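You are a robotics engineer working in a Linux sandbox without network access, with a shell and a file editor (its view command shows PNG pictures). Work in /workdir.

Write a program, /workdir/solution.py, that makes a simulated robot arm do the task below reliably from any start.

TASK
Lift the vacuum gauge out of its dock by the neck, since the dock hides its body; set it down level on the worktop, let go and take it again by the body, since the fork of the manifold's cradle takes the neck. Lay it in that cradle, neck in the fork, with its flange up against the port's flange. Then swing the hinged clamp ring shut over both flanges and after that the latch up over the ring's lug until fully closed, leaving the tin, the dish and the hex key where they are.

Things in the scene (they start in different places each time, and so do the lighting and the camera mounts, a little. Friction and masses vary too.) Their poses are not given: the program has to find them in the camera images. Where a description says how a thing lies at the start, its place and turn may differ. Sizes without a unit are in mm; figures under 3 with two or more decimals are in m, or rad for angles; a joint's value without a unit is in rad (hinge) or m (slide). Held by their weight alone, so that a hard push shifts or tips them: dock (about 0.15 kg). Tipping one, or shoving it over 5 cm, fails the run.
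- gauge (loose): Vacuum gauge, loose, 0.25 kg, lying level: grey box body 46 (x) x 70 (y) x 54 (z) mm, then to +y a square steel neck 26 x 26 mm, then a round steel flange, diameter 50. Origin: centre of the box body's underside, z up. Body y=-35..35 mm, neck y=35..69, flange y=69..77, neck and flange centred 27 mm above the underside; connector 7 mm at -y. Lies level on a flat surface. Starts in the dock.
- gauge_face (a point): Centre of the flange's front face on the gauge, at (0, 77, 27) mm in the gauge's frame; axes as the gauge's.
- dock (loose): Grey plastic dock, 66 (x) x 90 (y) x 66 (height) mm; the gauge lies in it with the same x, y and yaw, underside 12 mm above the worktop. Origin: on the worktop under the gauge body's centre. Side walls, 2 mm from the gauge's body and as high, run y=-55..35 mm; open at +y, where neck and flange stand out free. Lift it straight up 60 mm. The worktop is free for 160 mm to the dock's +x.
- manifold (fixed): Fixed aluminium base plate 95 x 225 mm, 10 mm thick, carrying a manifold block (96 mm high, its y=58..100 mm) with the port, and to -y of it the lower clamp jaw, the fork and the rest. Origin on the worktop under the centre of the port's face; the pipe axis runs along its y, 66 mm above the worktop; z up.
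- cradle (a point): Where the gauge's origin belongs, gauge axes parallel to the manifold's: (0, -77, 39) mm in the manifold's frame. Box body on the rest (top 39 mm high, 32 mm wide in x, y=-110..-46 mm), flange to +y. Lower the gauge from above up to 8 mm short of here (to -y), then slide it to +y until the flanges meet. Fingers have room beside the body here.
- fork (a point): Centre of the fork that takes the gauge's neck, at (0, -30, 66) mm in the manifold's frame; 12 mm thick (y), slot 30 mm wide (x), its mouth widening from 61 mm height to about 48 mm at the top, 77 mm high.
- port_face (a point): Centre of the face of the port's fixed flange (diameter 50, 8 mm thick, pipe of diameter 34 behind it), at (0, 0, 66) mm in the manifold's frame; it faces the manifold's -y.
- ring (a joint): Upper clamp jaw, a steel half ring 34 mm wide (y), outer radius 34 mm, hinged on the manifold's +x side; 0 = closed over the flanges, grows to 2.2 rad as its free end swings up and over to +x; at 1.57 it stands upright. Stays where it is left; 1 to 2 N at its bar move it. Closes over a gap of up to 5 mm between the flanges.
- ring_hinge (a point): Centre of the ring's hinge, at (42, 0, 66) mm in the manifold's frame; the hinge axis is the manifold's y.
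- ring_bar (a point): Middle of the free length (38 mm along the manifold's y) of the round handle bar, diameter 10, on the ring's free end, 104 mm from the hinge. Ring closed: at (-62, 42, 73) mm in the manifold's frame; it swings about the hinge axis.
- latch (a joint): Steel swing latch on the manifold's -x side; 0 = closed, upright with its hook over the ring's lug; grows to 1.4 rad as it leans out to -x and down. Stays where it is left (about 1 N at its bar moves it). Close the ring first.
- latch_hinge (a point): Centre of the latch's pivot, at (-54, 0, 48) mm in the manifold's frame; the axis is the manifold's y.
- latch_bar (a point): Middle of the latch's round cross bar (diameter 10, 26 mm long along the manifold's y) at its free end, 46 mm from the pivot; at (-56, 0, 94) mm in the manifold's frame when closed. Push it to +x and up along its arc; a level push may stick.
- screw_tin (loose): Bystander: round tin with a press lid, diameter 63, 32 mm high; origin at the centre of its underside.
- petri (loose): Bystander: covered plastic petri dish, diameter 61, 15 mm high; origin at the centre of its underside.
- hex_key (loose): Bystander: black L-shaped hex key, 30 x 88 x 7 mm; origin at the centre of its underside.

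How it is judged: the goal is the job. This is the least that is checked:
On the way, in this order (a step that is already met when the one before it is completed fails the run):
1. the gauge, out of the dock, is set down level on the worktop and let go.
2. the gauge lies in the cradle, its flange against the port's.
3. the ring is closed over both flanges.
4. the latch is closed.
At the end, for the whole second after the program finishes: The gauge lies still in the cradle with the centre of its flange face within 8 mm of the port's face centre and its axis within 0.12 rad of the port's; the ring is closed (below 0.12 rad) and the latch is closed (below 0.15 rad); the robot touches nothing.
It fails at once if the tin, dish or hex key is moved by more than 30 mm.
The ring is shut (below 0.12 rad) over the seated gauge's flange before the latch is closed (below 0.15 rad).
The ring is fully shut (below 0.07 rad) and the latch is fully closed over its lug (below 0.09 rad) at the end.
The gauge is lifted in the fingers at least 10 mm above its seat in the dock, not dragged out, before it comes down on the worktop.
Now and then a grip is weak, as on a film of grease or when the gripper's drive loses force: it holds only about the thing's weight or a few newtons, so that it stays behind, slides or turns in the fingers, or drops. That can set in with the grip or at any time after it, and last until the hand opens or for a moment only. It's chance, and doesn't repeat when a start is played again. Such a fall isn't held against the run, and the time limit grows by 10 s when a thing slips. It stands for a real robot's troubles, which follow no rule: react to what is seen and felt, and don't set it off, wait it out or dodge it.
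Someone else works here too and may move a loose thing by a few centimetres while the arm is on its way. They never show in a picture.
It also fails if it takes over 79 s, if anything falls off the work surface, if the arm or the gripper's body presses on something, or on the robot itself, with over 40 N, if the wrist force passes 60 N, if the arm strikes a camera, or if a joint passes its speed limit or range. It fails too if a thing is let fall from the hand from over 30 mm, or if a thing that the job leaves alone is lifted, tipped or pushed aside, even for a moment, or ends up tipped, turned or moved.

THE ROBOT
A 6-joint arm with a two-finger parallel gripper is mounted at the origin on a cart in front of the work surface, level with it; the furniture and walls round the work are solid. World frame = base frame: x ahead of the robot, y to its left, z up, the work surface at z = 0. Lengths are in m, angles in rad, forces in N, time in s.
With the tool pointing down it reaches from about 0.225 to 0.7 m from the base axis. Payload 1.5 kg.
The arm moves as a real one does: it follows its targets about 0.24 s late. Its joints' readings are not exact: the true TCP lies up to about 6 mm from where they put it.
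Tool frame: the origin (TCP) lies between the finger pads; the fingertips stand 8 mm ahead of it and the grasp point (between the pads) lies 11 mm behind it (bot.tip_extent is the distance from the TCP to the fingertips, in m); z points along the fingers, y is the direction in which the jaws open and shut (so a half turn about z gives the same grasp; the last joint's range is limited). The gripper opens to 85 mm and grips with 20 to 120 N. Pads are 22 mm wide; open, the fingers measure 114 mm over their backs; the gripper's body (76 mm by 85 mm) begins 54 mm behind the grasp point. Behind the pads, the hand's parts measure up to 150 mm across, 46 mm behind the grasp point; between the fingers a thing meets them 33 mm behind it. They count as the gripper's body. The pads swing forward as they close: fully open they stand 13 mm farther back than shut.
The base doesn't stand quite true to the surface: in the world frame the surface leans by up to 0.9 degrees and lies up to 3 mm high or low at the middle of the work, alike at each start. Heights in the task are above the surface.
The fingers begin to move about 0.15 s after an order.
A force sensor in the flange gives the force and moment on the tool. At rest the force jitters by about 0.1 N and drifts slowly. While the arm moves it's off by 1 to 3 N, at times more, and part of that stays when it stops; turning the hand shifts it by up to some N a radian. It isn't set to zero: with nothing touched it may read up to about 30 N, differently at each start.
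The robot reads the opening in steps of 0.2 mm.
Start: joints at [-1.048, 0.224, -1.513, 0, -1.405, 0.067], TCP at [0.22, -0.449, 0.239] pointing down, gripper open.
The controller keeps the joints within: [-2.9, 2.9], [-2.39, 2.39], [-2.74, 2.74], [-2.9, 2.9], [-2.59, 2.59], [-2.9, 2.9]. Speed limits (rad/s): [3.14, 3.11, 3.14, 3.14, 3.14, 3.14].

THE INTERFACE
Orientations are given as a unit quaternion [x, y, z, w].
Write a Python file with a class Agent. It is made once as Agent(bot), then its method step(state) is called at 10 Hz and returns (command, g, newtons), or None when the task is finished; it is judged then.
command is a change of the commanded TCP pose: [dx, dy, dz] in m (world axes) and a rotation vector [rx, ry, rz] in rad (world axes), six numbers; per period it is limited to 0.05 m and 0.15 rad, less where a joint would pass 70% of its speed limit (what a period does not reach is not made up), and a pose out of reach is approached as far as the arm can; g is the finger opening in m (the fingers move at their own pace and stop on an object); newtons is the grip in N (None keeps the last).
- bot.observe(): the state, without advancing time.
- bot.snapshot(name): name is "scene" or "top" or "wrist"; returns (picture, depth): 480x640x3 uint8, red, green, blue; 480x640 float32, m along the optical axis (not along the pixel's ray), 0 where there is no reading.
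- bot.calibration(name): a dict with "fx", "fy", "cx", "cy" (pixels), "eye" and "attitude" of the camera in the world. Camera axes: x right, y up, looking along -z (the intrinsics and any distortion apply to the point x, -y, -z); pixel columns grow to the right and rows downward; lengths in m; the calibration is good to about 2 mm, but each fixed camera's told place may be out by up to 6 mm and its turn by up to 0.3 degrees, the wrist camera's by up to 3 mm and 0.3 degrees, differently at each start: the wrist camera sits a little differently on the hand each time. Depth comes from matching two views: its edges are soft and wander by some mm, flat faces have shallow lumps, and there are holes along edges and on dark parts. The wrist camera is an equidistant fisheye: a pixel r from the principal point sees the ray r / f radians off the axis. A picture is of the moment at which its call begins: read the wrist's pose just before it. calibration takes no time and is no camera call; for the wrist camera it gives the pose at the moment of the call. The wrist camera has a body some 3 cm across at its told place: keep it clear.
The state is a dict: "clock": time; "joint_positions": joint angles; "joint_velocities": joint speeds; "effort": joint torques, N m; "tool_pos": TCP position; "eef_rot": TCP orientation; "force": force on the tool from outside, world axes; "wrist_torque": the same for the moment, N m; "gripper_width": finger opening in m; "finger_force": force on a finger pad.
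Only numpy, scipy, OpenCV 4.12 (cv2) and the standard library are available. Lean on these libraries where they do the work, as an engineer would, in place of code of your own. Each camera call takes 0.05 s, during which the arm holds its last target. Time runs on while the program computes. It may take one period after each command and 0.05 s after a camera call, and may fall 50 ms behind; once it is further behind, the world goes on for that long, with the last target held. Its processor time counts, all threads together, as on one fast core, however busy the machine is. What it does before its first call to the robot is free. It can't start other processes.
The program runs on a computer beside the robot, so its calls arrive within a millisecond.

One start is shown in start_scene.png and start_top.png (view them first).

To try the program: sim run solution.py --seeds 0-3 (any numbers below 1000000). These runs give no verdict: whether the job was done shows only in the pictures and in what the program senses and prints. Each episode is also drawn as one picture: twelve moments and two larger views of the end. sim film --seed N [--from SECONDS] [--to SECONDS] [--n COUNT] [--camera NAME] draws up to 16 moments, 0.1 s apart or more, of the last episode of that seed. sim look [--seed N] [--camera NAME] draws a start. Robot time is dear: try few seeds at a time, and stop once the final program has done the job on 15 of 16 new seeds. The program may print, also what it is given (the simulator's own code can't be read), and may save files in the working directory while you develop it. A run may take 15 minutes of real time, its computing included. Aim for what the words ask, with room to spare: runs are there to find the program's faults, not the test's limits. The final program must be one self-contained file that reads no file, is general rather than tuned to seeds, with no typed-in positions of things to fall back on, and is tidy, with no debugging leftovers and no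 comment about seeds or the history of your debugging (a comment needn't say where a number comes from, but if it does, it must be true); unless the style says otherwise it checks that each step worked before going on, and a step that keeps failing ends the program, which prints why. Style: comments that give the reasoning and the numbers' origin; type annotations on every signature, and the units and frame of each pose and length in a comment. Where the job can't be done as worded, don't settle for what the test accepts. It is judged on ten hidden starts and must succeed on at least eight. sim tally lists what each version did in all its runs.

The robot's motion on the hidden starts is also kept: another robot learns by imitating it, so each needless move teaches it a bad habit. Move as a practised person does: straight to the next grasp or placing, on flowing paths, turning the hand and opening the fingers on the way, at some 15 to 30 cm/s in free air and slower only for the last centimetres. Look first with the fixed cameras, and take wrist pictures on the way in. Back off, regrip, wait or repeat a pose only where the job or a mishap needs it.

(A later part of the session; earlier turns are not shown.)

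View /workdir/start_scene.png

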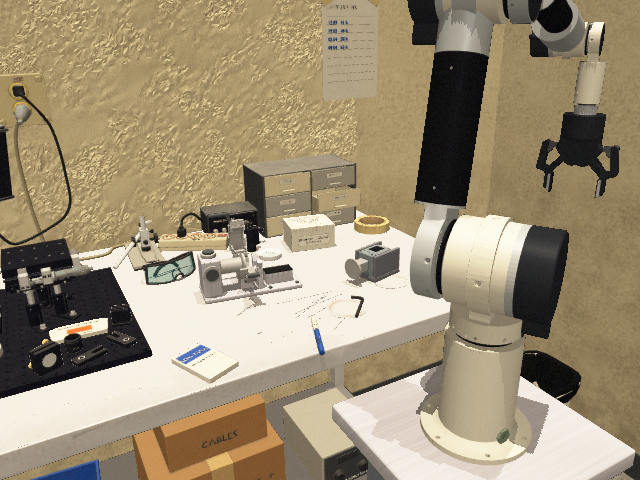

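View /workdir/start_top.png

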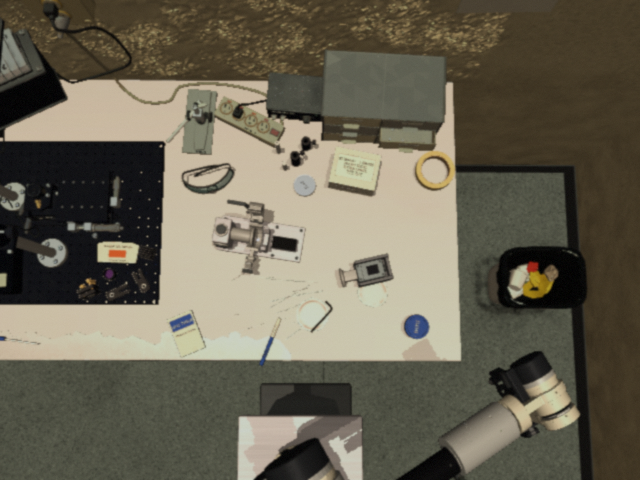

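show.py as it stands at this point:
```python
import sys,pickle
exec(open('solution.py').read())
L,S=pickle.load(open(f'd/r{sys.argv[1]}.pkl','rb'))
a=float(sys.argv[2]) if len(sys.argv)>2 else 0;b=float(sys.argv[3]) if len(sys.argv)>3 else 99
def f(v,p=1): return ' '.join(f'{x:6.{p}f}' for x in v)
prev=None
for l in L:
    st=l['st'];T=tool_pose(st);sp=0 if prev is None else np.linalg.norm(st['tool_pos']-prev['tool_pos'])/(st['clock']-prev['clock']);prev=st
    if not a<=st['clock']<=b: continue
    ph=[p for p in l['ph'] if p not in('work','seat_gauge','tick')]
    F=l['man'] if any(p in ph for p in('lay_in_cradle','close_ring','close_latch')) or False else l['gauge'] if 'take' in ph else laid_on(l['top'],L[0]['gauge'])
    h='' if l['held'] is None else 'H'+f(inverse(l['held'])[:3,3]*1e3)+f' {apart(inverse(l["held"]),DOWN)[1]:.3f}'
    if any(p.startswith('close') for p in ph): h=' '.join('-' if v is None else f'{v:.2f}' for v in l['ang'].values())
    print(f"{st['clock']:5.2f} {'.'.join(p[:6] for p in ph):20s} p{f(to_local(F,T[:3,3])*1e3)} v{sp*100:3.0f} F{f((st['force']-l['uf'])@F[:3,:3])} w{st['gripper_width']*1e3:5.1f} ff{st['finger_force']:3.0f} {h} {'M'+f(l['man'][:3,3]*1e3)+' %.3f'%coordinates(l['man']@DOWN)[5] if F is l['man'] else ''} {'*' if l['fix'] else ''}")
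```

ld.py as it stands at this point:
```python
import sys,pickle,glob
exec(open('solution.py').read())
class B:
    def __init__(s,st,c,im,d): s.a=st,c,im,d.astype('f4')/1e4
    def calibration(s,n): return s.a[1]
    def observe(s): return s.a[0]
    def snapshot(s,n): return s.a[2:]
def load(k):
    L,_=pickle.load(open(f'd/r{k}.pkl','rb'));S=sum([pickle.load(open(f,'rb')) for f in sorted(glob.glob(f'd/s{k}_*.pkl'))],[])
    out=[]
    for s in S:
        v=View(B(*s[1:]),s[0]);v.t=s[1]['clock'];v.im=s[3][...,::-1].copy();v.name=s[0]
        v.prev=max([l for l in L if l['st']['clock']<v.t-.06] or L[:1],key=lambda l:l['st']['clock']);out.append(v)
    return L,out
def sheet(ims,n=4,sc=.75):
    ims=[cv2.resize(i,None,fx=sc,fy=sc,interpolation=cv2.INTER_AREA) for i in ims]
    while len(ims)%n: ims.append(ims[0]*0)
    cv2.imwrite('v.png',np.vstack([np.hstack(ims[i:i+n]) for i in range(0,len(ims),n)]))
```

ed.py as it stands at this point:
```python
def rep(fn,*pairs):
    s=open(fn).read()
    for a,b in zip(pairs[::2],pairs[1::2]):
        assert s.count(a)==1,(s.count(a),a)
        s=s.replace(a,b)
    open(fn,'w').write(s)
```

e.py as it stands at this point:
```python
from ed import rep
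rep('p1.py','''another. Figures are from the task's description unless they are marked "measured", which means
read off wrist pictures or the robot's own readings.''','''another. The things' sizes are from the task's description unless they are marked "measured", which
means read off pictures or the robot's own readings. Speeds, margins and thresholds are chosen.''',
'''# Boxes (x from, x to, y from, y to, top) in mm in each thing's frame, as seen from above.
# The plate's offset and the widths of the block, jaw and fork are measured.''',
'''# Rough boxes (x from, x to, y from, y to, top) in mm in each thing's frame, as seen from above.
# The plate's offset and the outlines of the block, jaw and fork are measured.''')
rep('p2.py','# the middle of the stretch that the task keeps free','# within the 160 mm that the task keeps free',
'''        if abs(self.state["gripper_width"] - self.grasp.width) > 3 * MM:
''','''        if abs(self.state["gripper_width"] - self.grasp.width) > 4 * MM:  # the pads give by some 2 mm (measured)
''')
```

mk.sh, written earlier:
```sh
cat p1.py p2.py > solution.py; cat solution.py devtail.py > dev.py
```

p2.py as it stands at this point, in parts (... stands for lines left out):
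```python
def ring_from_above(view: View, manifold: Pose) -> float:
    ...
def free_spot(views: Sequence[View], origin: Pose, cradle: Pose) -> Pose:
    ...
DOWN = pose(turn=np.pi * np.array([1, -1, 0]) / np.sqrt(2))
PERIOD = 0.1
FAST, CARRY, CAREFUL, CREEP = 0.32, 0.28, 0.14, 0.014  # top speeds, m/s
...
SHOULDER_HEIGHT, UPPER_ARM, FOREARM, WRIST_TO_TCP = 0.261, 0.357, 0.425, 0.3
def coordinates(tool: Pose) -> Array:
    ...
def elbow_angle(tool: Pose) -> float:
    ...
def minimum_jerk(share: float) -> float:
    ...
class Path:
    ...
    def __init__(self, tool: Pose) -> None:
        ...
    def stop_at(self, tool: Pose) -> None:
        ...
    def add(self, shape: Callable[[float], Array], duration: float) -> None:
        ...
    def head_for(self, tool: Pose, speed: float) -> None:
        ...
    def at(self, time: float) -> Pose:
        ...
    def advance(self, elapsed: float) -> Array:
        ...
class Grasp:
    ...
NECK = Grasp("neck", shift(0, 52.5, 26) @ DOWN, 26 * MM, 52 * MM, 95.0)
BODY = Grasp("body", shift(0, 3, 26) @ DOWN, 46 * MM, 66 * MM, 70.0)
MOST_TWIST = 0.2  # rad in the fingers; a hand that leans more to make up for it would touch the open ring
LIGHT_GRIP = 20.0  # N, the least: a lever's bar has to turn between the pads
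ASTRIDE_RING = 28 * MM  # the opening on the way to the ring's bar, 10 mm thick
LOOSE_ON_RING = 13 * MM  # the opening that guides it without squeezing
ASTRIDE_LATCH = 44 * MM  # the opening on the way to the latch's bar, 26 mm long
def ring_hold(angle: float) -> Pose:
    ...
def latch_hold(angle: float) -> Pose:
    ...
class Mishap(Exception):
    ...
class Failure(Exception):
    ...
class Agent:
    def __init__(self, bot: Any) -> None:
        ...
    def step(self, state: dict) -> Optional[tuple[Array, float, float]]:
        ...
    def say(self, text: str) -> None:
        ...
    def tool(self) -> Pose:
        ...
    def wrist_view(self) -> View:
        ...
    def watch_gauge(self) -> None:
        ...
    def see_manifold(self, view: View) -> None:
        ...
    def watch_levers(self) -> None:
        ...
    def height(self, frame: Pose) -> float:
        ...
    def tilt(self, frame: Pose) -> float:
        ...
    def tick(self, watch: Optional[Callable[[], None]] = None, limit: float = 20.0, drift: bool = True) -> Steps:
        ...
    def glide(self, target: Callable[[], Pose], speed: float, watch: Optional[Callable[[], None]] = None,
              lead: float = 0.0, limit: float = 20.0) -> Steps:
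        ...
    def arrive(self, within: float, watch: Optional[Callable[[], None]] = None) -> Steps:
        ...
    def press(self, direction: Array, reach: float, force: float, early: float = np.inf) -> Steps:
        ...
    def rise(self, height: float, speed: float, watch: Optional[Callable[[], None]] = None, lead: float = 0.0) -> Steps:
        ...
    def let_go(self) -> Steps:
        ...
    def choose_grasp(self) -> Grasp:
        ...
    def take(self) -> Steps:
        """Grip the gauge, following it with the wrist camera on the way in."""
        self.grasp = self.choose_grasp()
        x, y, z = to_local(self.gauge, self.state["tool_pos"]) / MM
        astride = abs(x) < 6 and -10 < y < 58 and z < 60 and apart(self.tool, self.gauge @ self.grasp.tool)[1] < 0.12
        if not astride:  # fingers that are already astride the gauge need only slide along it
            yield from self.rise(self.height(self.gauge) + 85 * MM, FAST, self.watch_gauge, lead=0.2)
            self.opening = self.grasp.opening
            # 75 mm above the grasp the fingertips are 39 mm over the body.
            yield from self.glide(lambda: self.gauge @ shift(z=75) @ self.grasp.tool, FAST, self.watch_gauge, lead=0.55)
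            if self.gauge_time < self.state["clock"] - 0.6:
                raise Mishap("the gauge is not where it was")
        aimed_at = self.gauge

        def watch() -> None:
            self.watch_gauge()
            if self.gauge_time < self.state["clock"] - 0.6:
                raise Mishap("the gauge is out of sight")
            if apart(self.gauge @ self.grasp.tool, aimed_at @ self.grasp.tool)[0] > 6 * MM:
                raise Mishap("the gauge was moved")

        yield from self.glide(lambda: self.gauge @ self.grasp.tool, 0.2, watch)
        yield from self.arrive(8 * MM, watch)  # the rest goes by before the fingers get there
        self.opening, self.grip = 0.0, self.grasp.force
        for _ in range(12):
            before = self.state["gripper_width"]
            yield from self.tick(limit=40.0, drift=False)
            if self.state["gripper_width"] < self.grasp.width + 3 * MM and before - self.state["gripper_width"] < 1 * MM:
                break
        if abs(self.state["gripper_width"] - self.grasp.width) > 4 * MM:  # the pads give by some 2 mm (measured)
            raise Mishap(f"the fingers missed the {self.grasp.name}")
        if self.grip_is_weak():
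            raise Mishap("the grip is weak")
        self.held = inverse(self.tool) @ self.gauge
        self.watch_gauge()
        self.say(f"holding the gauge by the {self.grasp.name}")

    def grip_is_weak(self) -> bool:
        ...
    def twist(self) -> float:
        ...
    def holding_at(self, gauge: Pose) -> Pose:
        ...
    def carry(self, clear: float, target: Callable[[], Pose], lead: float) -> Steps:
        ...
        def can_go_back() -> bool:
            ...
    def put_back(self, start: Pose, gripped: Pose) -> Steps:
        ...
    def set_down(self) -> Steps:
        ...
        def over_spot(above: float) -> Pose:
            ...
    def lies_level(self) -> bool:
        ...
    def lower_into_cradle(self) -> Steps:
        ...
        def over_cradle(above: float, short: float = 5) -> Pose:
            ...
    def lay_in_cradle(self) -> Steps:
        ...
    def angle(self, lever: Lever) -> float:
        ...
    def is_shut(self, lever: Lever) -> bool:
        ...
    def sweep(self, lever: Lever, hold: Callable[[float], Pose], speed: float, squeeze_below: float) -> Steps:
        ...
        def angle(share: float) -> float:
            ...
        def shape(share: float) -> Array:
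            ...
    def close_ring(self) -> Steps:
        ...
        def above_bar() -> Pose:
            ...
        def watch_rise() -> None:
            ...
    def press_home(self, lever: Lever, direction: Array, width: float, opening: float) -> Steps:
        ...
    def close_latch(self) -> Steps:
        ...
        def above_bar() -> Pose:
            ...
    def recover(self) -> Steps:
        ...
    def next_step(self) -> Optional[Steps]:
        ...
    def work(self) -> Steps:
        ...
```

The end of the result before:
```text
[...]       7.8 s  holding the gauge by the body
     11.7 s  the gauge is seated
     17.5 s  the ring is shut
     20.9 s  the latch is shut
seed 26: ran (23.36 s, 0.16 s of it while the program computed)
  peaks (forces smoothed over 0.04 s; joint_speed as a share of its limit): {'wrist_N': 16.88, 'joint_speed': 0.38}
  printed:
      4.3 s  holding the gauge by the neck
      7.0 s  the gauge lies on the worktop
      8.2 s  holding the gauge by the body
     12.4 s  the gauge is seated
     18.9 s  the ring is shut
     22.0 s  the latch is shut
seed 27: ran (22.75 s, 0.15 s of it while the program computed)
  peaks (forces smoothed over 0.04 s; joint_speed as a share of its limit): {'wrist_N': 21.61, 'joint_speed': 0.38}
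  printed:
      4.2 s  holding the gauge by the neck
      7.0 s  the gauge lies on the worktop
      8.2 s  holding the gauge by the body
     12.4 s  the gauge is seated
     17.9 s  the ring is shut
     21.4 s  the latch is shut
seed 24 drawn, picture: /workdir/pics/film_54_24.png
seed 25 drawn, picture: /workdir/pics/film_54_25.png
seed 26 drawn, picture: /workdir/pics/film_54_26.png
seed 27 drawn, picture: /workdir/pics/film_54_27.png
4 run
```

```bash
cd /workdir && sim run solution.py --seeds 28-31
```

```text
seed 28: ran (22.47 s, 0.12 s of it while the program computed)
  peaks (forces smoothed over 0.04 s; joint_speed as a share of its limit): {'wrist_N': 22.36, 'joint_speed': 0.38}
  printed:
      4.2 s  holding the gauge by the neck
      6.9 s  the gauge lies on the worktop
      8.1 s  holding the gauge by the body
     12.1 s  the gauge is seated
     18.2 s  the ring is shut
     21.1 s  the latch is shut
seed 29: ran (22.99 s, 0.14 s of it while the program computed)
  peaks (forces smoothed over 0.04 s; joint_speed as a share of its limit): {'wrist_N': 20.75, 'joint_speed': 0.39}
  printed:
      1.7 s  the gauge is not where it was
      3.7 s  holding the gauge by the neck
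      6.6 s  the gauge lies on the worktop
      7.8 s  holding the gauge by the body
     11.8 s  the gauge is seated
     18.1 s  the ring is shut
     21.6 s  the latch is shut
seed 30: ran (22.99 s, 0.19 s of it while the program computed)
  peaks (forces smoothed over 0.04 s; joint_speed as a share of its limit): {'wrist_N': 20.53, 'joint_speed': 0.39}
  printed:
      3.8 s  holding the gauge by the neck
      6.5 s  the gauge lies on the worktop
      7.7 s  holding the gauge by the body
     12.4 s  the gauge is seated
     18.5 s  the ring is shut
     21.6 s  the latch is shut
seed 31: ran (22.72 s, 0.12 s of it while the program computed)
  peaks (forces smoothed over 0.04 s; joint_speed as a share of its limit): {'wrist_N': 23.11, 'joint_speed': 0.38}
  printed:
      3.5 s  holding the gauge by the neck
      6.2 s  the gauge lies on the worktop
      7.4 s  holding the gauge by the body
     12.2 s  the gauge is seated
     18.3 s  the ring is shut
     21.4 s  the latch is shut
seed 28 drawn, picture: /workdir/pics/film_58_28.png
seed 29 drawn, picture: /workdir/pics/film_58_29.png
seed 30 drawn, picture: /workdir/pics/film_58_30.png
seed 31 drawn, picture: /workdir/pics/film_58_31.png
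4 run
```

```bash
cd /workdir && sim film --seed 29 --from 0.5 --to 3.5 --n 16 --camera wrist; sim run dev.py --seeds 29 && python3 show.py 32 0 4
```

```text
picture: /workdir/pics/part_3_29.png
seed 29: ran (23.12 s, 0.12 s of it while the program computed)
  peaks (forces smoothed over 0.04 s; joint_speed as a share of its limit): {'wrist_N': 19.4, 'joint_speed': 0.38}
  printed:
    log 32
      1.7 s  the gauge is not where it was
      3.7 s  holding the gauge by the neck
      6.6 s  the gauge lies on the worktop
      7.8 s  holding the gauge by the body
     11.8 s  the gauge is seated
     18.1 s  the ring is shut
     21.6 s  the latch is shut
    {'ring': -5.551115123125783e-17, 'latch': -5.551115123125783e-17}
seed 29 drawn, picture: /workdir/pics/film_59_29.png
1 run
 0.00 take.glide           p-125.8 -191.4  226.7 v  0 F   0.0    0.0    0.0 w 85.4 ff  0   
 0.32 take.glide           p-131.8 -190.5  216.5 v  0 F   0.0   -0.2   -0.1 w 85.4 ff  0   
 0.47 take.glide           p-131.8 -190.5  216.5 v  0 F  -0.1    0.0   -0.0 w 73.3 ff  0   
 0.57 take.glide           p-129.7 -189.5  217.0 v  3 F  -0.1   -0.1    0.2 w 59.0 ff  0   
 0.72 take.glide           p-124.0 -179.8  215.7 v  8 F   0.2    0.1    0.1 w 52.0 ff  0   
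 0.82 take.glide           p-120.3 -167.6  211.9 v 13 F   0.3    0.1    0.6 w 52.0 ff  0   
 0.97 take.glide           p-106.4 -143.6  200.8 v 20 F  -0.4   -0.3   -0.4 w 52.0 ff  0   
 1.07 take.glide           p -95.2 -124.0  191.6 v 25 F   0.6   -1.1    0.0 w 52.0 ff  0   
 1.22 take.glide           p -75.5  -88.3  173.6 v 30 F   1.0   -0.5   -0.5 w 52.0 ff  0   
 1.32 take.glide           p -62.5  -66.0  162.4 v 28 F   0.6   -0.3    0.1 w 52.0 ff  0   
 1.47 take.glide           p -43.7  -31.7  147.1 v 28 F  -0.3   -0.1   -0.3 w 52.0 ff  0   
 1.57 take.glide           p -31.6  -11.3  138.2 v 25 F  -0.0    0.0    0.1 w 52.0 ff  0   
 1.72 recove               p -10.8   16.4  136.3 v 23 F   0.3   -0.1   -0.2 w 52.0 ff  0   
 1.82 recove               p  -4.7   29.4  129.8 v 16 F   0.7    0.2    0.5 w 52.0 ff  0   
 1.92 recove               p  -4.2   30.8  128.8 v  2 F  -0.2   -0.5   -0.1 w 52.0 ff  0   
 2.02 recove               p  -7.0   25.6  129.4 v  6 F   0.2   -0.3   -0.4 w 52.0 ff  0   
 2.12 take.glide           p -17.9   21.9  119.4 v  6 F   0.0    0.0    0.0 w 52.0 ff  0   
 2.27 take.glide           p -18.2   18.5  122.6 v  3 F   0.0   -0.1    0.3 w 52.0 ff  0   
 2.37 take.glide           p -18.3   18.1  122.6 v  0 F  -0.5   -0.1    0.1 w 52.0 ff  0   
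 2.52 take.glide           p -11.0   22.2  113.1 v  8 F   0.1    0.0    0.8 w 52.0 ff  0   
 2.62 take.glide           p  -6.3   29.9   94.9 v 21 F   0.9   -0.5    0.4 w 52.0 ff  0   
 2.77 take.glide           p  -1.4   41.9   62.2 v 23 F  -0.3    0.0   -1.4 w 52.0 ff  0   
 2.87 take.arrive          p   0.8   46.0   47.9 v 15 F  -0.1   -0.0    0.1 w 52.0 ff  0   
 3.02 take.arrive          p   1.0   49.5   34.5 v  9 F  -0.3   -0.1   -0.2 w 52.0 ff  0   
 3.12 take                 p   0.9   50.9   30.8 v  4 F   0.3   -0.1   -0.1 w 52.0 ff  0   
 3.27 take                 p   0.8   51.7   28.4 v  2 F  -0.1    0.4   -0.1 w 52.0 ff  0   
 3.37 take                 p   0.6   51.9   27.7 v  1 F   0.3   -0.1   -0.0 w 46.1 ff  0   
 3.47 take                 p   0.4   52.0   27.3 v  0 F   0.0   -0.1    0.1 w 31.2 ff  0   
 3.57 take                 p   0.6   52.1   27.3 v  0 F  -1.2    0.6   17.4 w 24.0 ff 96   
 3.67 set_do.carry         p   7.2   52.6   39.7 v  0 F  -1.1    0.6   17.0 w 24.0 ff 96 H  -0.1   52.0   27.1 0.003  
 3.82 set_do.carry         p   7.2   52.6   39.7 v  0 F  -0.5    0.2   16.4 w 24.0 ff 96 H  -0.1   52.0   27.1 0.003  
 3.92 set_do.carry         p   7.2   52.6   39.7 v  0 F  -0.0   -0.1   14.2 w 24.0 ff 96 H  -0.1   52.0   27.1 0.003
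```

```bash
cd /workdir && python3 - <<'E'
from ld import *
np.set_printoptions(precision=1,suppress=True)
L,V=load(32)
G=[l for l in L if l['held'] is not None][0]['gauge']
W=[v for v in V if v.name=='wrist' and v.t<2.7]
for v in W:
    g=find_gauge(v,v.prev['gauge']); g2=find_gauge(v,G)
    e=list(display_by_edges(v,v.prev['gauge']@DISPLAY))
    print(round(v.t,2), to_local(G,v.prev['gauge'][:3,3])*1e3, None if g is None else to_local(G,g[:3,3])*1e3, g2 is not None, [to_local(G@DISPLAY,x[:3,3])*1e3 for x in e], len(list(displays_by_blobs(v))))
print([ (round(l['st']['clock'],2),round(l['gt'],2)) for l in L[:25]])
sheet([v.im for v in W],4,.7)
for k in range(19,32):
    L=pickle.load(open(f'd/r{k}.pkl','rb'))[0]; print(k,sorted({round(l['gt'],2) for l in L if l['gt']<4}))
E
```

View /workdir/v.png

```text
0.17 [-8.4 -0.5 -7.8] [-3.6 -2.5  0.7] True [array([-3.5, -1.5,  0.5])] 6
0.32 [-8.4 -0.5 -7.8] [-3.5 -2.1  0.8] True [array([-3.6, -1.7,  0.6])] 6
0.57 [-3.9 -2.3  0.7] [-3.1 -2.4  0.8] True [array([-3.3, -1.9,  0.7])] 5
0.82 [-3.4 -2.3  0.8] [-3.  -1.8  0.8] True [array([-2.2, -1.4,  0.6])] 5
1.07 [-2.6 -1.8  0.8] [-3.3 -0.9  0.9] True [array([-0.8, -0.5,  0.7])] 2
1.32 [-1.9 -0.7  0.8] None False [] 0
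1.57 [-1.9 -0.7  0.8] None False [array([0.3, 1. , 0.5])] 3
2.12 [-1.9 -0.7  0.8] [-0.6 -0.8  0.3] True [array([-0.7, -0.5,  0.2])] 3
2.37 [-0.5 -0.7  0.3] [-0.4 -0.5  0.4] True [array([-0.5, -0.1,  0.3])] 3
2.62 [-0.3 -0.4  0.4] [-0.4  0.1  0.2] True [array([-0.3,  0.1,  0.1])] 3
[(0.0, -inf), (0.32, 0.32), (0.47, 0.32), (0.57, 0.57), (0.72, 0.57), (0.82, 0.82), (0.97, 0.82), (1.07, 1.07), (1.22, 1.07), (1.32, 1.07), (1.47, 1.07), (1.57, 1.07), (1.72, 1.07), (1.82, 1.07), (1.92, 1.07), (2.02, 1.07), (2.12, 2.12), (2.27, 2.12), (2.37, 2.37), (2.52, 2.37), (2.62, 2.62), (2.77, 2.62), (2.87, 2.87), (3.02, 2.87), (3.12, 3.12)]
19 [-inf, 0.62, 0.88, 2.38, 2.62, 2.88, 3.12, 3.38]
20 [-inf, 0.61, 0.86, 1.11, 1.36, 1.61, 1.86, 2.11, 2.36, 2.61, 2.86, 3.11, 3.66, 3.91]
21 [-inf, 1.32, 1.82, 2.07, 2.32, 2.57, 2.82, 3.07, 3.32, 3.97]
22 [-inf, 0.57, 0.82, 2.33, 2.58, 2.83, 3.08, 3.33, 3.58]
23 [-inf, 1.59, 2.09, 2.34, 2.59, 2.84, 3.09, 3.34, 3.59]
24 [-inf, 1.79, 2.04, 2.79, 3.04, 3.29, 3.54]
25 [-inf, 1.57, 1.82, 2.08, 2.33, 2.58, 2.83, 3.08, 3.33, 3.88]
26 [-inf, 1.82, 2.07, 2.32, 2.57, 2.82, 3.07, 3.32, 3.97]
27 [-inf, 1.27, 2.27, 2.52, 2.77, 3.02, 3.27, 3.52]
28 [-inf, 1.62, 1.87, 2.12, 2.37, 2.62, 2.87, 3.12, 3.37, 3.62, 3.87]
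29 [-inf, 0.53, 0.78, 2.28, 2.53, 2.78, 3.03, 3.28, 3.53]
30 [-inf, 1.32, 1.57, 1.82, 2.07, 2.32, 2.57, 2.82, 3.07, 3.52, 3.77]
31 [-inf, 1.32, 2.33, 2.58, 2.83, 3.08, 3.33, 3.98]
```

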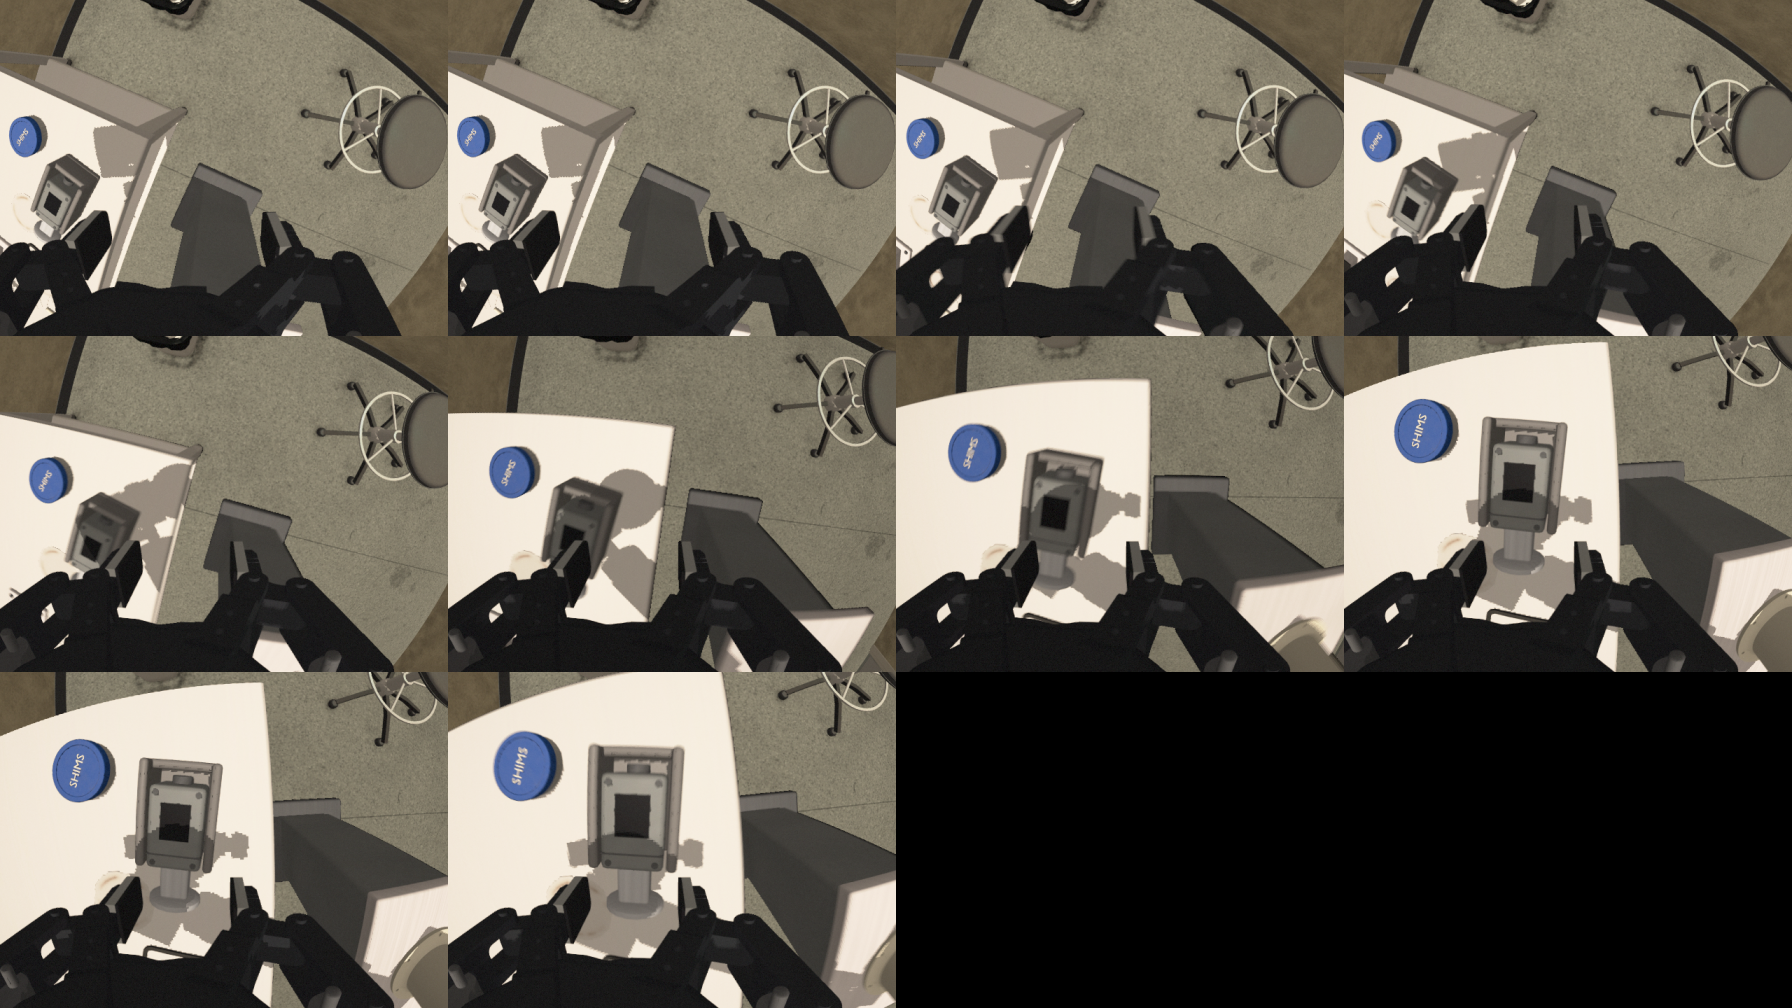

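```bash
cd /workdir && cat > e.py <<'E'
from ed import rep
rep('p2.py','''            # 75 mm above the grasp the fingertips are 39 mm over the body.
            yield from self.glide(lambda: self.gauge @ shift(z=75) @ self.grasp.tool, FAST, self.watch_gauge, lead=0.55)
            if self.gauge_time < self.state["clock"] - 0.6:
                raise Mishap("the gauge is not where it was")
''','''            # 75 mm above the grasp the fingertips are 39 mm over the body. A finger or the blur of the
            # move can hide the display, so the way down begins later if it has not just been seen.
            for lead in np.arange(0.55, -0.9, -PERIOD):
                yield from self.glide(lambda: self.gauge @ shift(z=75) @ self.grasp.tool, FAST, self.watch_gauge, lead)
                if self.gauge_time > self.state["clock"] - 0.45:
                    break
            else:
                raise Mishap("the gauge is not where it was")
''')
E
python3 e.py && sh mk.sh && sim run dev.py --seeds 29 && python3 show.py 33 1.2 3.3
```

```text
seed 29: ran (22.57 s, 0.12 s of it while the program computed)
  peaks (forces smoothed over 0.04 s; joint_speed as a share of its limit): {'wrist_N': 19.12, 'joint_speed': 0.39}
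  printed:
    log 33
      3.2 s  holding the gauge by the neck
      6.2 s  the gauge lies on the worktop
      7.4 s  holding the gauge by the body
     11.3 s  the gauge is seated
     17.7 s  the ring is shut
     21.1 s  the latch is shut
    {'ring': -5.551115123125783e-17, 'latch': 0.00999999999999994}
seed 29 drawn, picture: /workdir/pics/film_60_29.png
1 run
 1.23 take.glide           p -75.9  -90.0  173.7 v 30 F   1.2   -0.5   -0.5 w 52.0 ff  0   
 1.32 take.glide           p -62.9  -67.3  162.5 v 28 F   0.5   -0.8   -0.1 w 52.0 ff  0   
 1.48 take.glide           p -43.2  -32.8  148.1 v 28 F  -0.4   -0.1   -0.1 w 52.0 ff  0   
 1.57 take.glide           p -31.1  -12.0  138.4 v 26 F   0.0    0.4   -0.4 w 52.0 ff  0   
 1.73 take.glide           p -16.5   16.6  123.8 v 24 F   0.2   -0.1    0.0 w 52.0 ff  0   
 1.82 take.glide           p  -9.6   29.5  117.4 v 17 F   0.5   -0.4    0.7 w 52.0 ff  0   
 1.98 take.glide           p  -2.8   43.5  110.2 v 11 F   0.4   -0.2   -0.3 w 52.0 ff  0   
 2.08 take.glide           p   0.4   48.0  106.1 v  7 F  -0.2   -0.5    0.2 w 52.0 ff  0   
 2.23 take.glide           p   1.2   50.8   93.2 v  9 F   0.2   -0.0    0.3 w 52.0 ff  0   
 2.33 take.glide           p   2.2   51.6   79.6 v 14 F  -0.2   -0.8   -0.2 w 52.0 ff  0   
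 2.48 take.glide           p   1.0   52.2   54.6 v 17 F  -0.1   -0.0   -0.5 w 52.0 ff  0   
 2.58 take.arrive          p   1.1   52.4   42.5 v 12 F  -0.1    0.2    0.5 w 52.0 ff  0   
 2.73 take                 p   0.6   52.6   31.8 v  7 F  -0.3    0.3   -0.3 w 52.0 ff  0   
 2.83 take                 p   0.8   52.6   29.2 v  3 F   0.4   -0.2    0.2 w 52.0 ff  0   
 2.92 take                 p   0.9   52.6   28.1 v  1 F   0.3    0.1    0.2 w 46.1 ff  0   
 3.02 take                 p   0.8   52.6   27.5 v  1 F   0.1   -0.0    0.2 w 31.2 ff  0   
 3.12 take                 p   1.0   52.6   27.6 v  0 F  -1.0    2.6   18.4 w 24.0 ff 96   
 3.23 set_do.carry         p   7.6   53.1   39.9 v  0 F  -1.2    2.9   18.0 w 24.0 ff 96 H  -0.1   52.5   27.4 0.007
```

```bash
cd /workdir && md5sum solution.py; sim run solution.py --seeds 32-35 | grep -v drawn; sim run solution.py --seeds 36-39 | grep -v drawn
```

```text
ba575cdf44a2630517462427be1aa2d8  solution.py
seed 32: ran (22.57 s, 0.12 s of it while the program computed)
  peaks (forces smoothed over 0.04 s; joint_speed as a share of its limit): {'wrist_N': 26.39, 'joint_speed': 0.38}
  printed:
      4.0 s  holding the gauge by the neck
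      6.7 s  the gauge lies on the worktop
      7.9 s  holding the gauge by the body
     11.9 s  the gauge is seated
     17.8 s  the ring is shut
     21.2 s  the latch is shut
seed 33: ran (22.39 s, 0.14 s of it while the program computed)
  peaks (forces smoothed over 0.04 s; joint_speed as a share of its limit): {'wrist_N': 18.95, 'joint_speed': 0.38}
  printed:
      4.2 s  holding the gauge by the neck
      6.9 s  the gauge lies on the worktop
      8.1 s  holding the gauge by the body
     12.4 s  the gauge is seated
     17.9 s  the ring is shut
     21.0 s  the latch is shut
seed 34: ran (24.74 s, 0.09 s of it while the program computed)
  peaks (forces smoothed over 0.04 s; joint_speed as a share of its limit): {'wrist_N': 20.4, 'joint_speed': 0.38}
  printed:
      3.7 s  holding the gauge by the neck
      5.0 s  the grip failed, so the gauge was put back
      6.3 s  holding the gauge by the neck
      9.0 s  the gauge lies on the worktop
     10.2 s  holding the gauge by the body
     14.2 s  the gauge is seated
     20.3 s  the ring is shut
     23.4 s  the latch is shut
seed 35: ran (23.46 s, 0.16 s of it while the program computed)
  peaks (forces smoothed over 0.04 s; joint_speed as a share of its limit): {'wrist_N': 21.71, 'joint_speed': 0.38}
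  printed:
      3.8 s  holding the gauge by the neck
      6.6 s  the gauge lies on the worktop
      7.8 s  holding the gauge by the body
     12.7 s  the gauge is seated
     19.0 s  the ring is shut
     22.1 s  the latch is shut
4 run
seed 36: ran (22.62 s, 0.12 s of it while the program computed)
  peaks (forces smoothed over 0.04 s; joint_speed as a share of its limit): {'wrist_N': 17.52, 'joint_speed': 0.39}
  printed:
      4.0 s  holding the gauge by the neck
      6.8 s  the gauge lies on the worktop
      8.0 s  holding the gauge by the body
     11.9 s  the gauge is seated
     17.8 s  the ring is shut
     21.3 s  the latch is shut
seed 37: ran (22.27 s, 0.12 s of it while the program computed)
  peaks (forces smoothed over 0.04 s; joint_speed as a share of its limit): {'wrist_N': 21.41, 'joint_speed': 0.39}
  printed:
      3.9 s  holding the gauge by the neck
      6.6 s  the gauge lies on the worktop
      7.8 s  holding the gauge by the body
     12.2 s  the gauge is seated
     17.8 s  the ring is shut
     20.9 s  the latch is shut
seed 38: ran (22.99 s, 0.14 s of it while the program computed)
  peaks (forces smoothed over 0.04 s; joint_speed as a share of its limit): {'wrist_N': 25.53, 'joint_speed': 0.39}
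  printed:
      4.0 s  holding the gauge by the neck
      6.7 s  the gauge lies on the worktop
      7.9 s  holding the gauge by the body
     12.3 s  the gauge is seated
     18.3 s  the ring is shut
     21.6 s  the latch is shut
seed 39: ran (22.24 s, 0.14 s of it while the program computed)
  peaks (forces smoothed over 0.04 s; joint_speed as a share of its limit): {'wrist_N': 22.81, 'joint_speed': 0.39}
  printed:
      4.4 s  holding the gauge by the neck
      7.1 s  the gauge lies on the worktop
      8.3 s  holding the gauge by the body
     11.9 s  the gauge is seated
     17.8 s  the ring is shut
     20.9 s  the latch is shut
4 run
```

```bash
cd /workdir && sim run solution.py --seeds 40-43 | grep -v drawn; sim run solution.py --seeds 44-47 | grep -v drawn; sim tally | tail -8
```

```text
seed 40: ran (22.66 s, 0.11 s of it while the program computed)
  peaks (forces smoothed over 0.04 s; joint_speed as a share of its limit): {'wrist_N': 17.89, 'joint_speed': 0.38}
  printed:
      3.9 s  holding the gauge by the neck
      6.6 s  the gauge lies on the worktop
      7.8 s  holding the gauge by the body
     12.2 s  the gauge is seated
     18.2 s  the ring is shut
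     21.3 s  the latch is shut
seed 41: ran (23.19 s, 0.14 s of it while the program computed)
  peaks (forces smoothed over 0.04 s; joint_speed as a share of its limit): {'wrist_N': 18.97, 'joint_speed': 0.39}
  printed:
      3.9 s  holding the gauge by the neck
      6.6 s  the gauge lies on the worktop
      7.8 s  holding the gauge by the body
     12.7 s  the gauge is seated
     18.6 s  the ring is shut
     21.8 s  the latch is shut
seed 42: stopped at 18.45 s: the force at the wrist passed 60 N (18.45 s, 0.16 s of it while the program computed)
  peaks (forces smoothed over 0.04 s; joint_speed as a share of its limit): {'wrist_N': 60.66, 'joint_speed': 0.41}
  printed:
      3.8 s  holding the gauge by the neck
      6.5 s  the gauge lies on the worktop
      7.7 s  holding the gauge by the body
     13.1 s  the gauge is seated
     17.5 s  met a force of 40 N
     18.4 s  met a force of 27 N
seed 43: ran (22.02 s, 0.12 s of it while the program computed)
  peaks (forces smoothed over 0.04 s; joint_speed as a share of its limit): {'wrist_N': 21.25, 'joint_speed': 0.39}
  printed:
      3.7 s  holding the gauge by the neck
      6.4 s  the gauge lies on the worktop
      7.6 s  holding the gauge by the body
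     11.6 s  the gauge is seated
     17.5 s  the ring is shut
     20.7 s  the latch is shut
4 run
seed 44: ran (22.92 s, 0.17 s of it while the program computed)
  peaks (forces smoothed over 0.04 s; joint_speed as a share of its limit): {'wrist_N': 28.66, 'joint_speed': 0.39}
  printed:
      3.3 s  holding the gauge by the neck
      6.1 s  the gauge lies on the worktop
      7.3 s  holding the gauge by the body
     11.7 s  the gauge is seated
     18.0 s  the ring is shut
     21.6 s  the latch is shut
seed 45: ran (23.01 s, 0.16 s of it while the program computed)
  peaks (forces smoothed over 0.04 s; joint_speed as a share of its limit): {'wrist_N': 17.0, 'joint_speed': 0.38}
  printed:
      3.8 s  holding the gauge by the neck
      6.5 s  the gauge lies on the worktop
      7.7 s  holding the gauge by the body
     12.4 s  the gauge is seated
     18.5 s  the ring is shut
     21.7 s  the latch is shut
seed 46: ran (24.05 s, 0.1 s of it while the program computed)
  peaks (forces smoothed over 0.04 s; joint_speed as a share of its limit): {'wrist_N': 19.29, 'joint_speed': 0.4}
  printed:
      3.6 s  holding the gauge by the neck
      6.3 s  the gauge lies on the worktop
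      7.5 s  holding the gauge by the body
      8.8 s  the grip failed, so the gauge was put back
      9.9 s  holding the gauge by the body
     13.8 s  the gauge is seated
     19.8 s  the ring is shut
     22.7 s  the latch is shut
seed 47: ran (23.58 s, 0.13 s of it while the program computed)
  peaks (forces smoothed over 0.04 s; joint_speed as a share of its limit): {'wrist_N': 19.07, 'joint_speed': 0.37}
  printed:
      3.7 s  holding the gauge by the neck
      6.5 s  the gauge lies on the worktop
      7.7 s  holding the gauge by the body
     12.5 s  the gauge is seated
     18.7 s  the ring is shut
     22.2 s  the latch is shut
4 run
version 20, devm.py: 1 runs, on seeds 14; peak wrist force 30 N, highest fall 0 mm, largest shift of a thing to be left alone 1 mm
version 21, devd.py: 1 runs, on seeds 13; peak wrist force 18 N, highest fall 50 mm, largest shift of a thing to be left alone 1 mm
version 22, devm.py: 1 runs, on seeds 12; peak wrist force 23 N, highest fall 0 mm, largest shift of a thing to be left alone 2 mm
version 23, devm.py: 1 runs, on seeds 12; peak wrist force 20 N, highest fall 0 mm, largest shift of a thing to be left alone 1 mm
version 24, solution.py: 12 runs, on seeds 20-31; peak wrist force 27 N, highest fall 0 mm, largest shift of a thing to be left alone 2 mm
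version 25, dev.py: 1 runs, on seeds 29; peak wrist force 19 N, highest fall 0 mm, largest shift of a thing to be left alone 1 mm
version 26, dev.py: 1 runs, on seeds 29; peak wrist force 19 N, highest fall 0 mm, largest shift of a thing to be left alone 1 mm
version 27, solution.py as it stands: 16 runs, on seeds 32-47; peak wrist force 61 N, highest fall 0 mm, largest shift of a thing to be left alone 2 mm
```

```bash
cd /workdir && sim film --seed 42 --from 14.0 --to 18.45 --n 16 --camera wrist; python3 - <<'E'
import cv2,glob,numpy as np
ims=[]
for s in range(32,48):
    f=sorted(glob.glob(f'/workdir/pics/film_*_{s}.png'))[-1]; im=cv2.imread(f)[675:,:600][60:330,100:480].copy()
    cv2.putText(im,str(s),(5,22),0,.8,(0,0,255),2); ims.append(cv2.resize(im,None,fx=1.25,fy=1.25))
cv2.imwrite('/workdir/v.png',np.vstack([np.hstack(ims[i:i+4]) for i in range(0,16,4)]))
E
ls -t pics | head -3
```

View /workdir/v.png

View /workdir/pics/part_4_42.png

```text
picture: /workdir/pics/part_4_42.png
part_4_42.png
film_76_47.png
film_76_46.png
```

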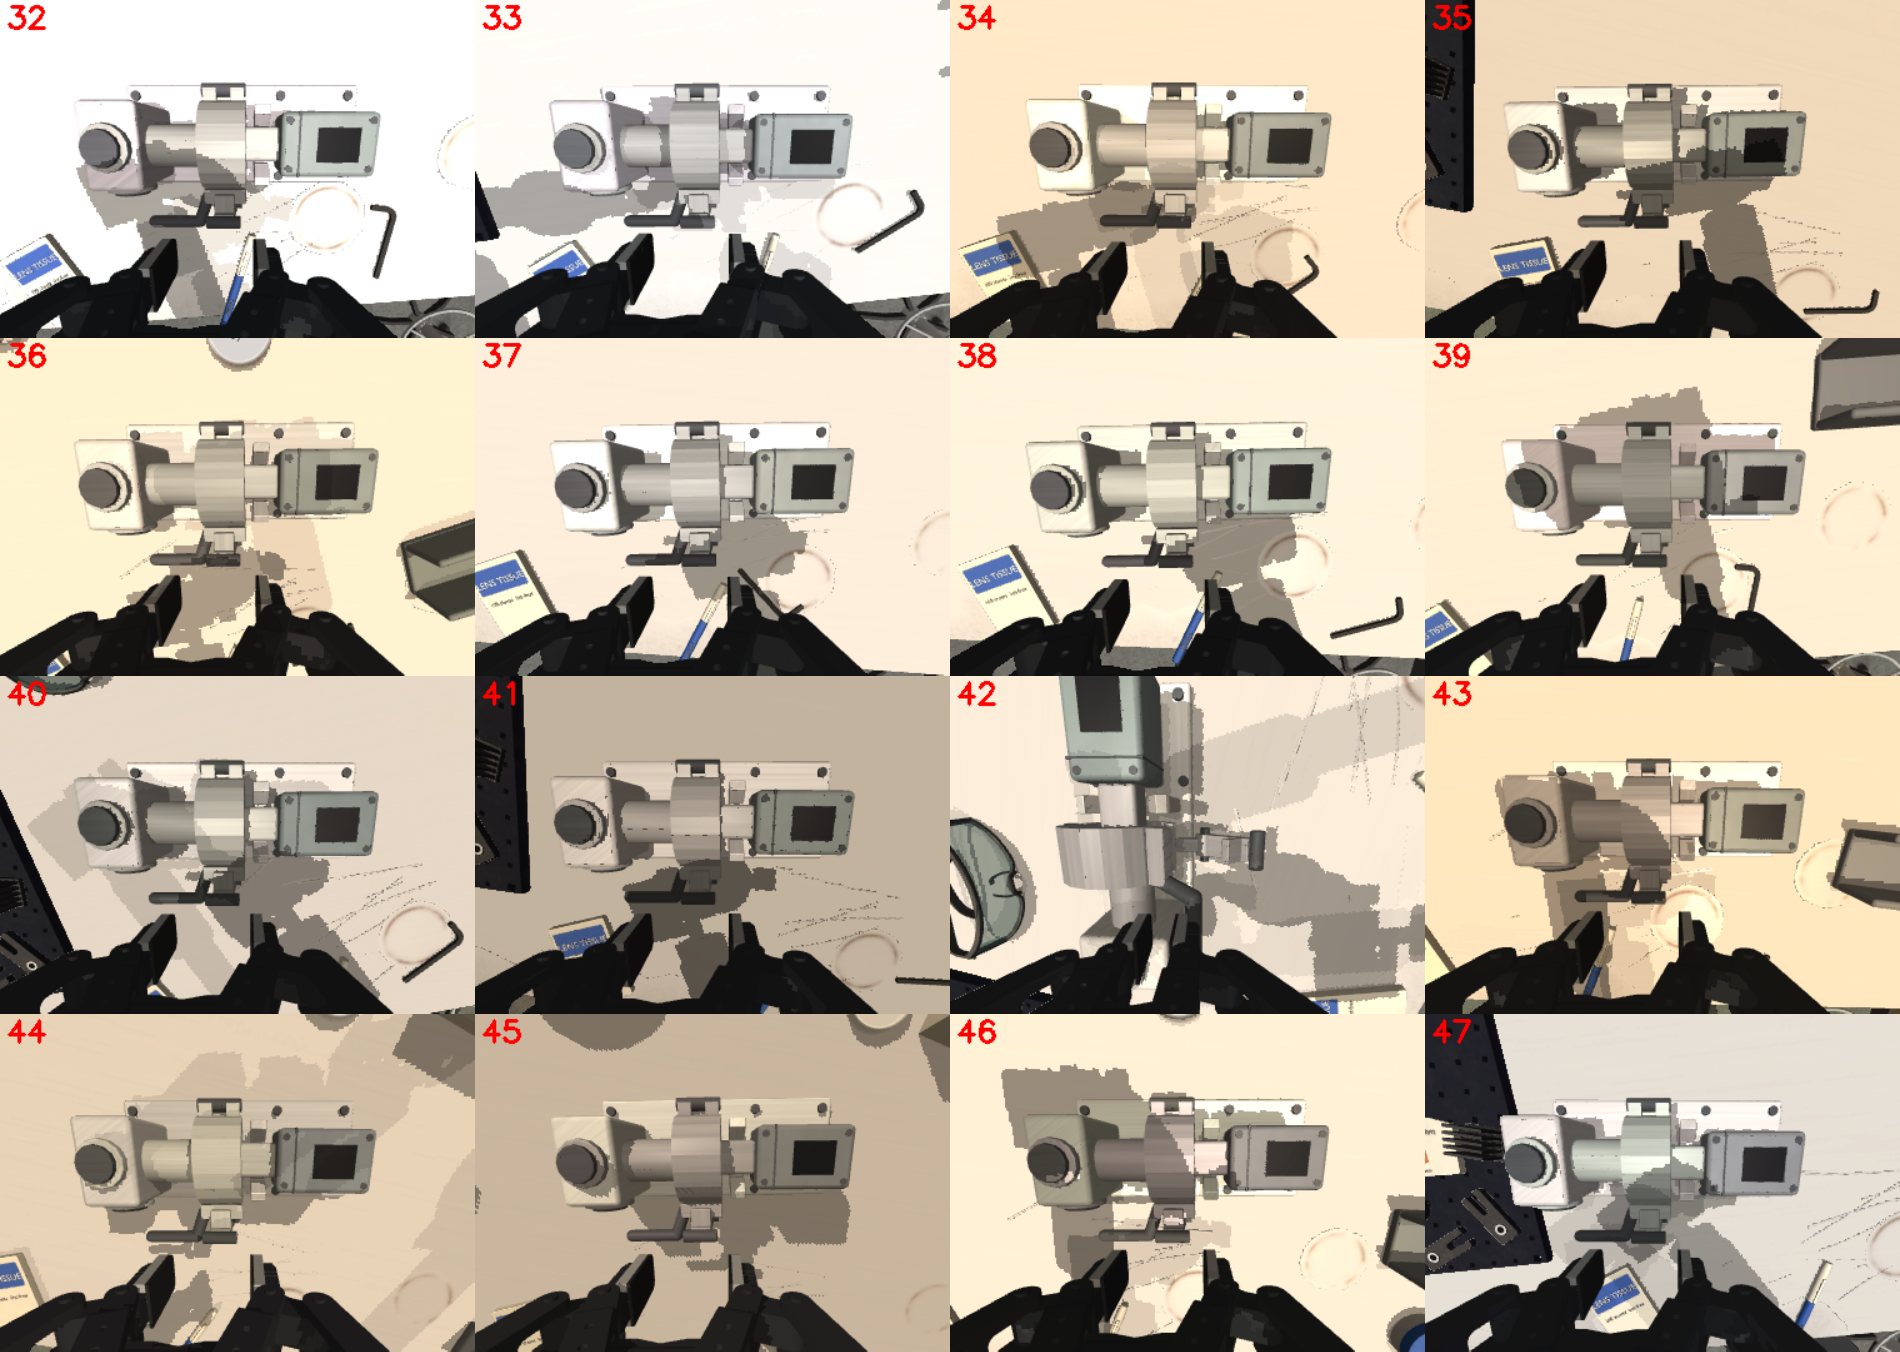

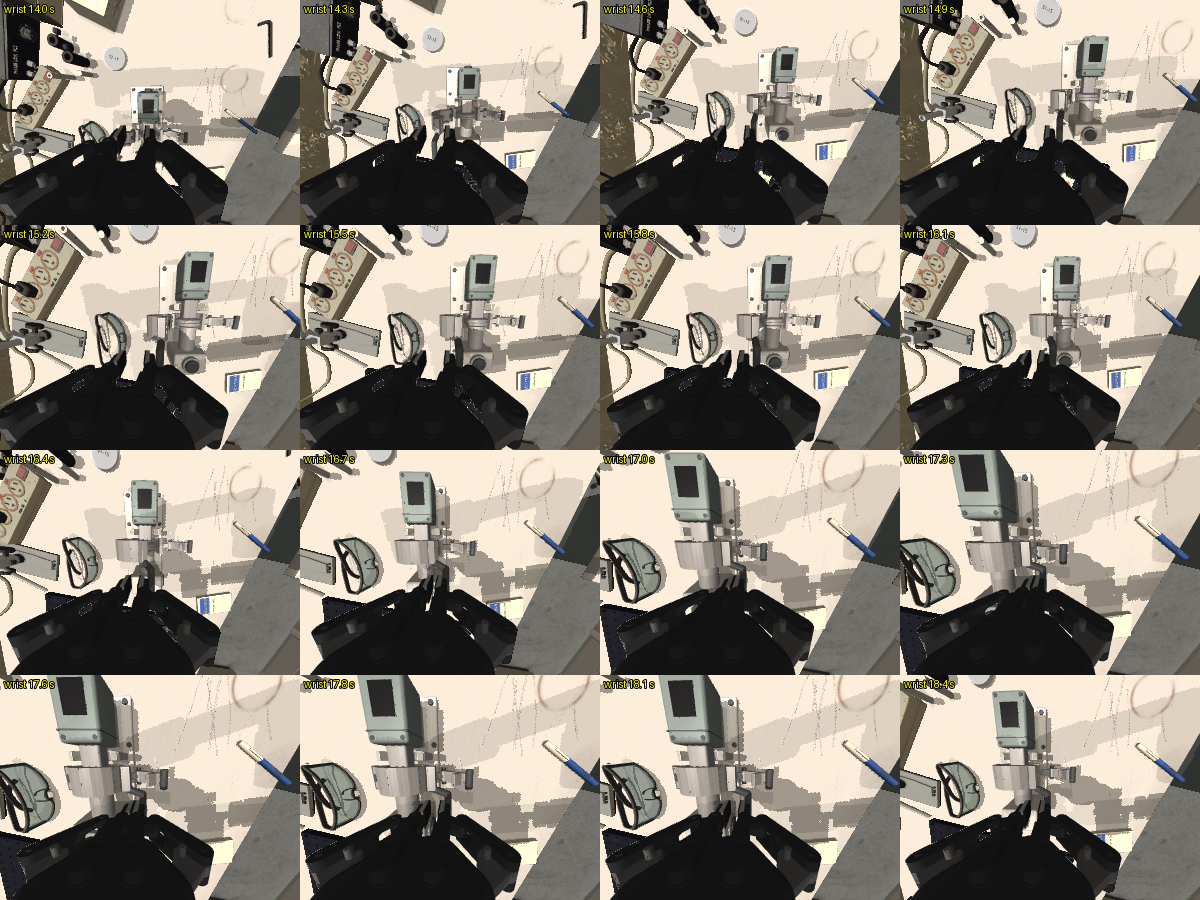

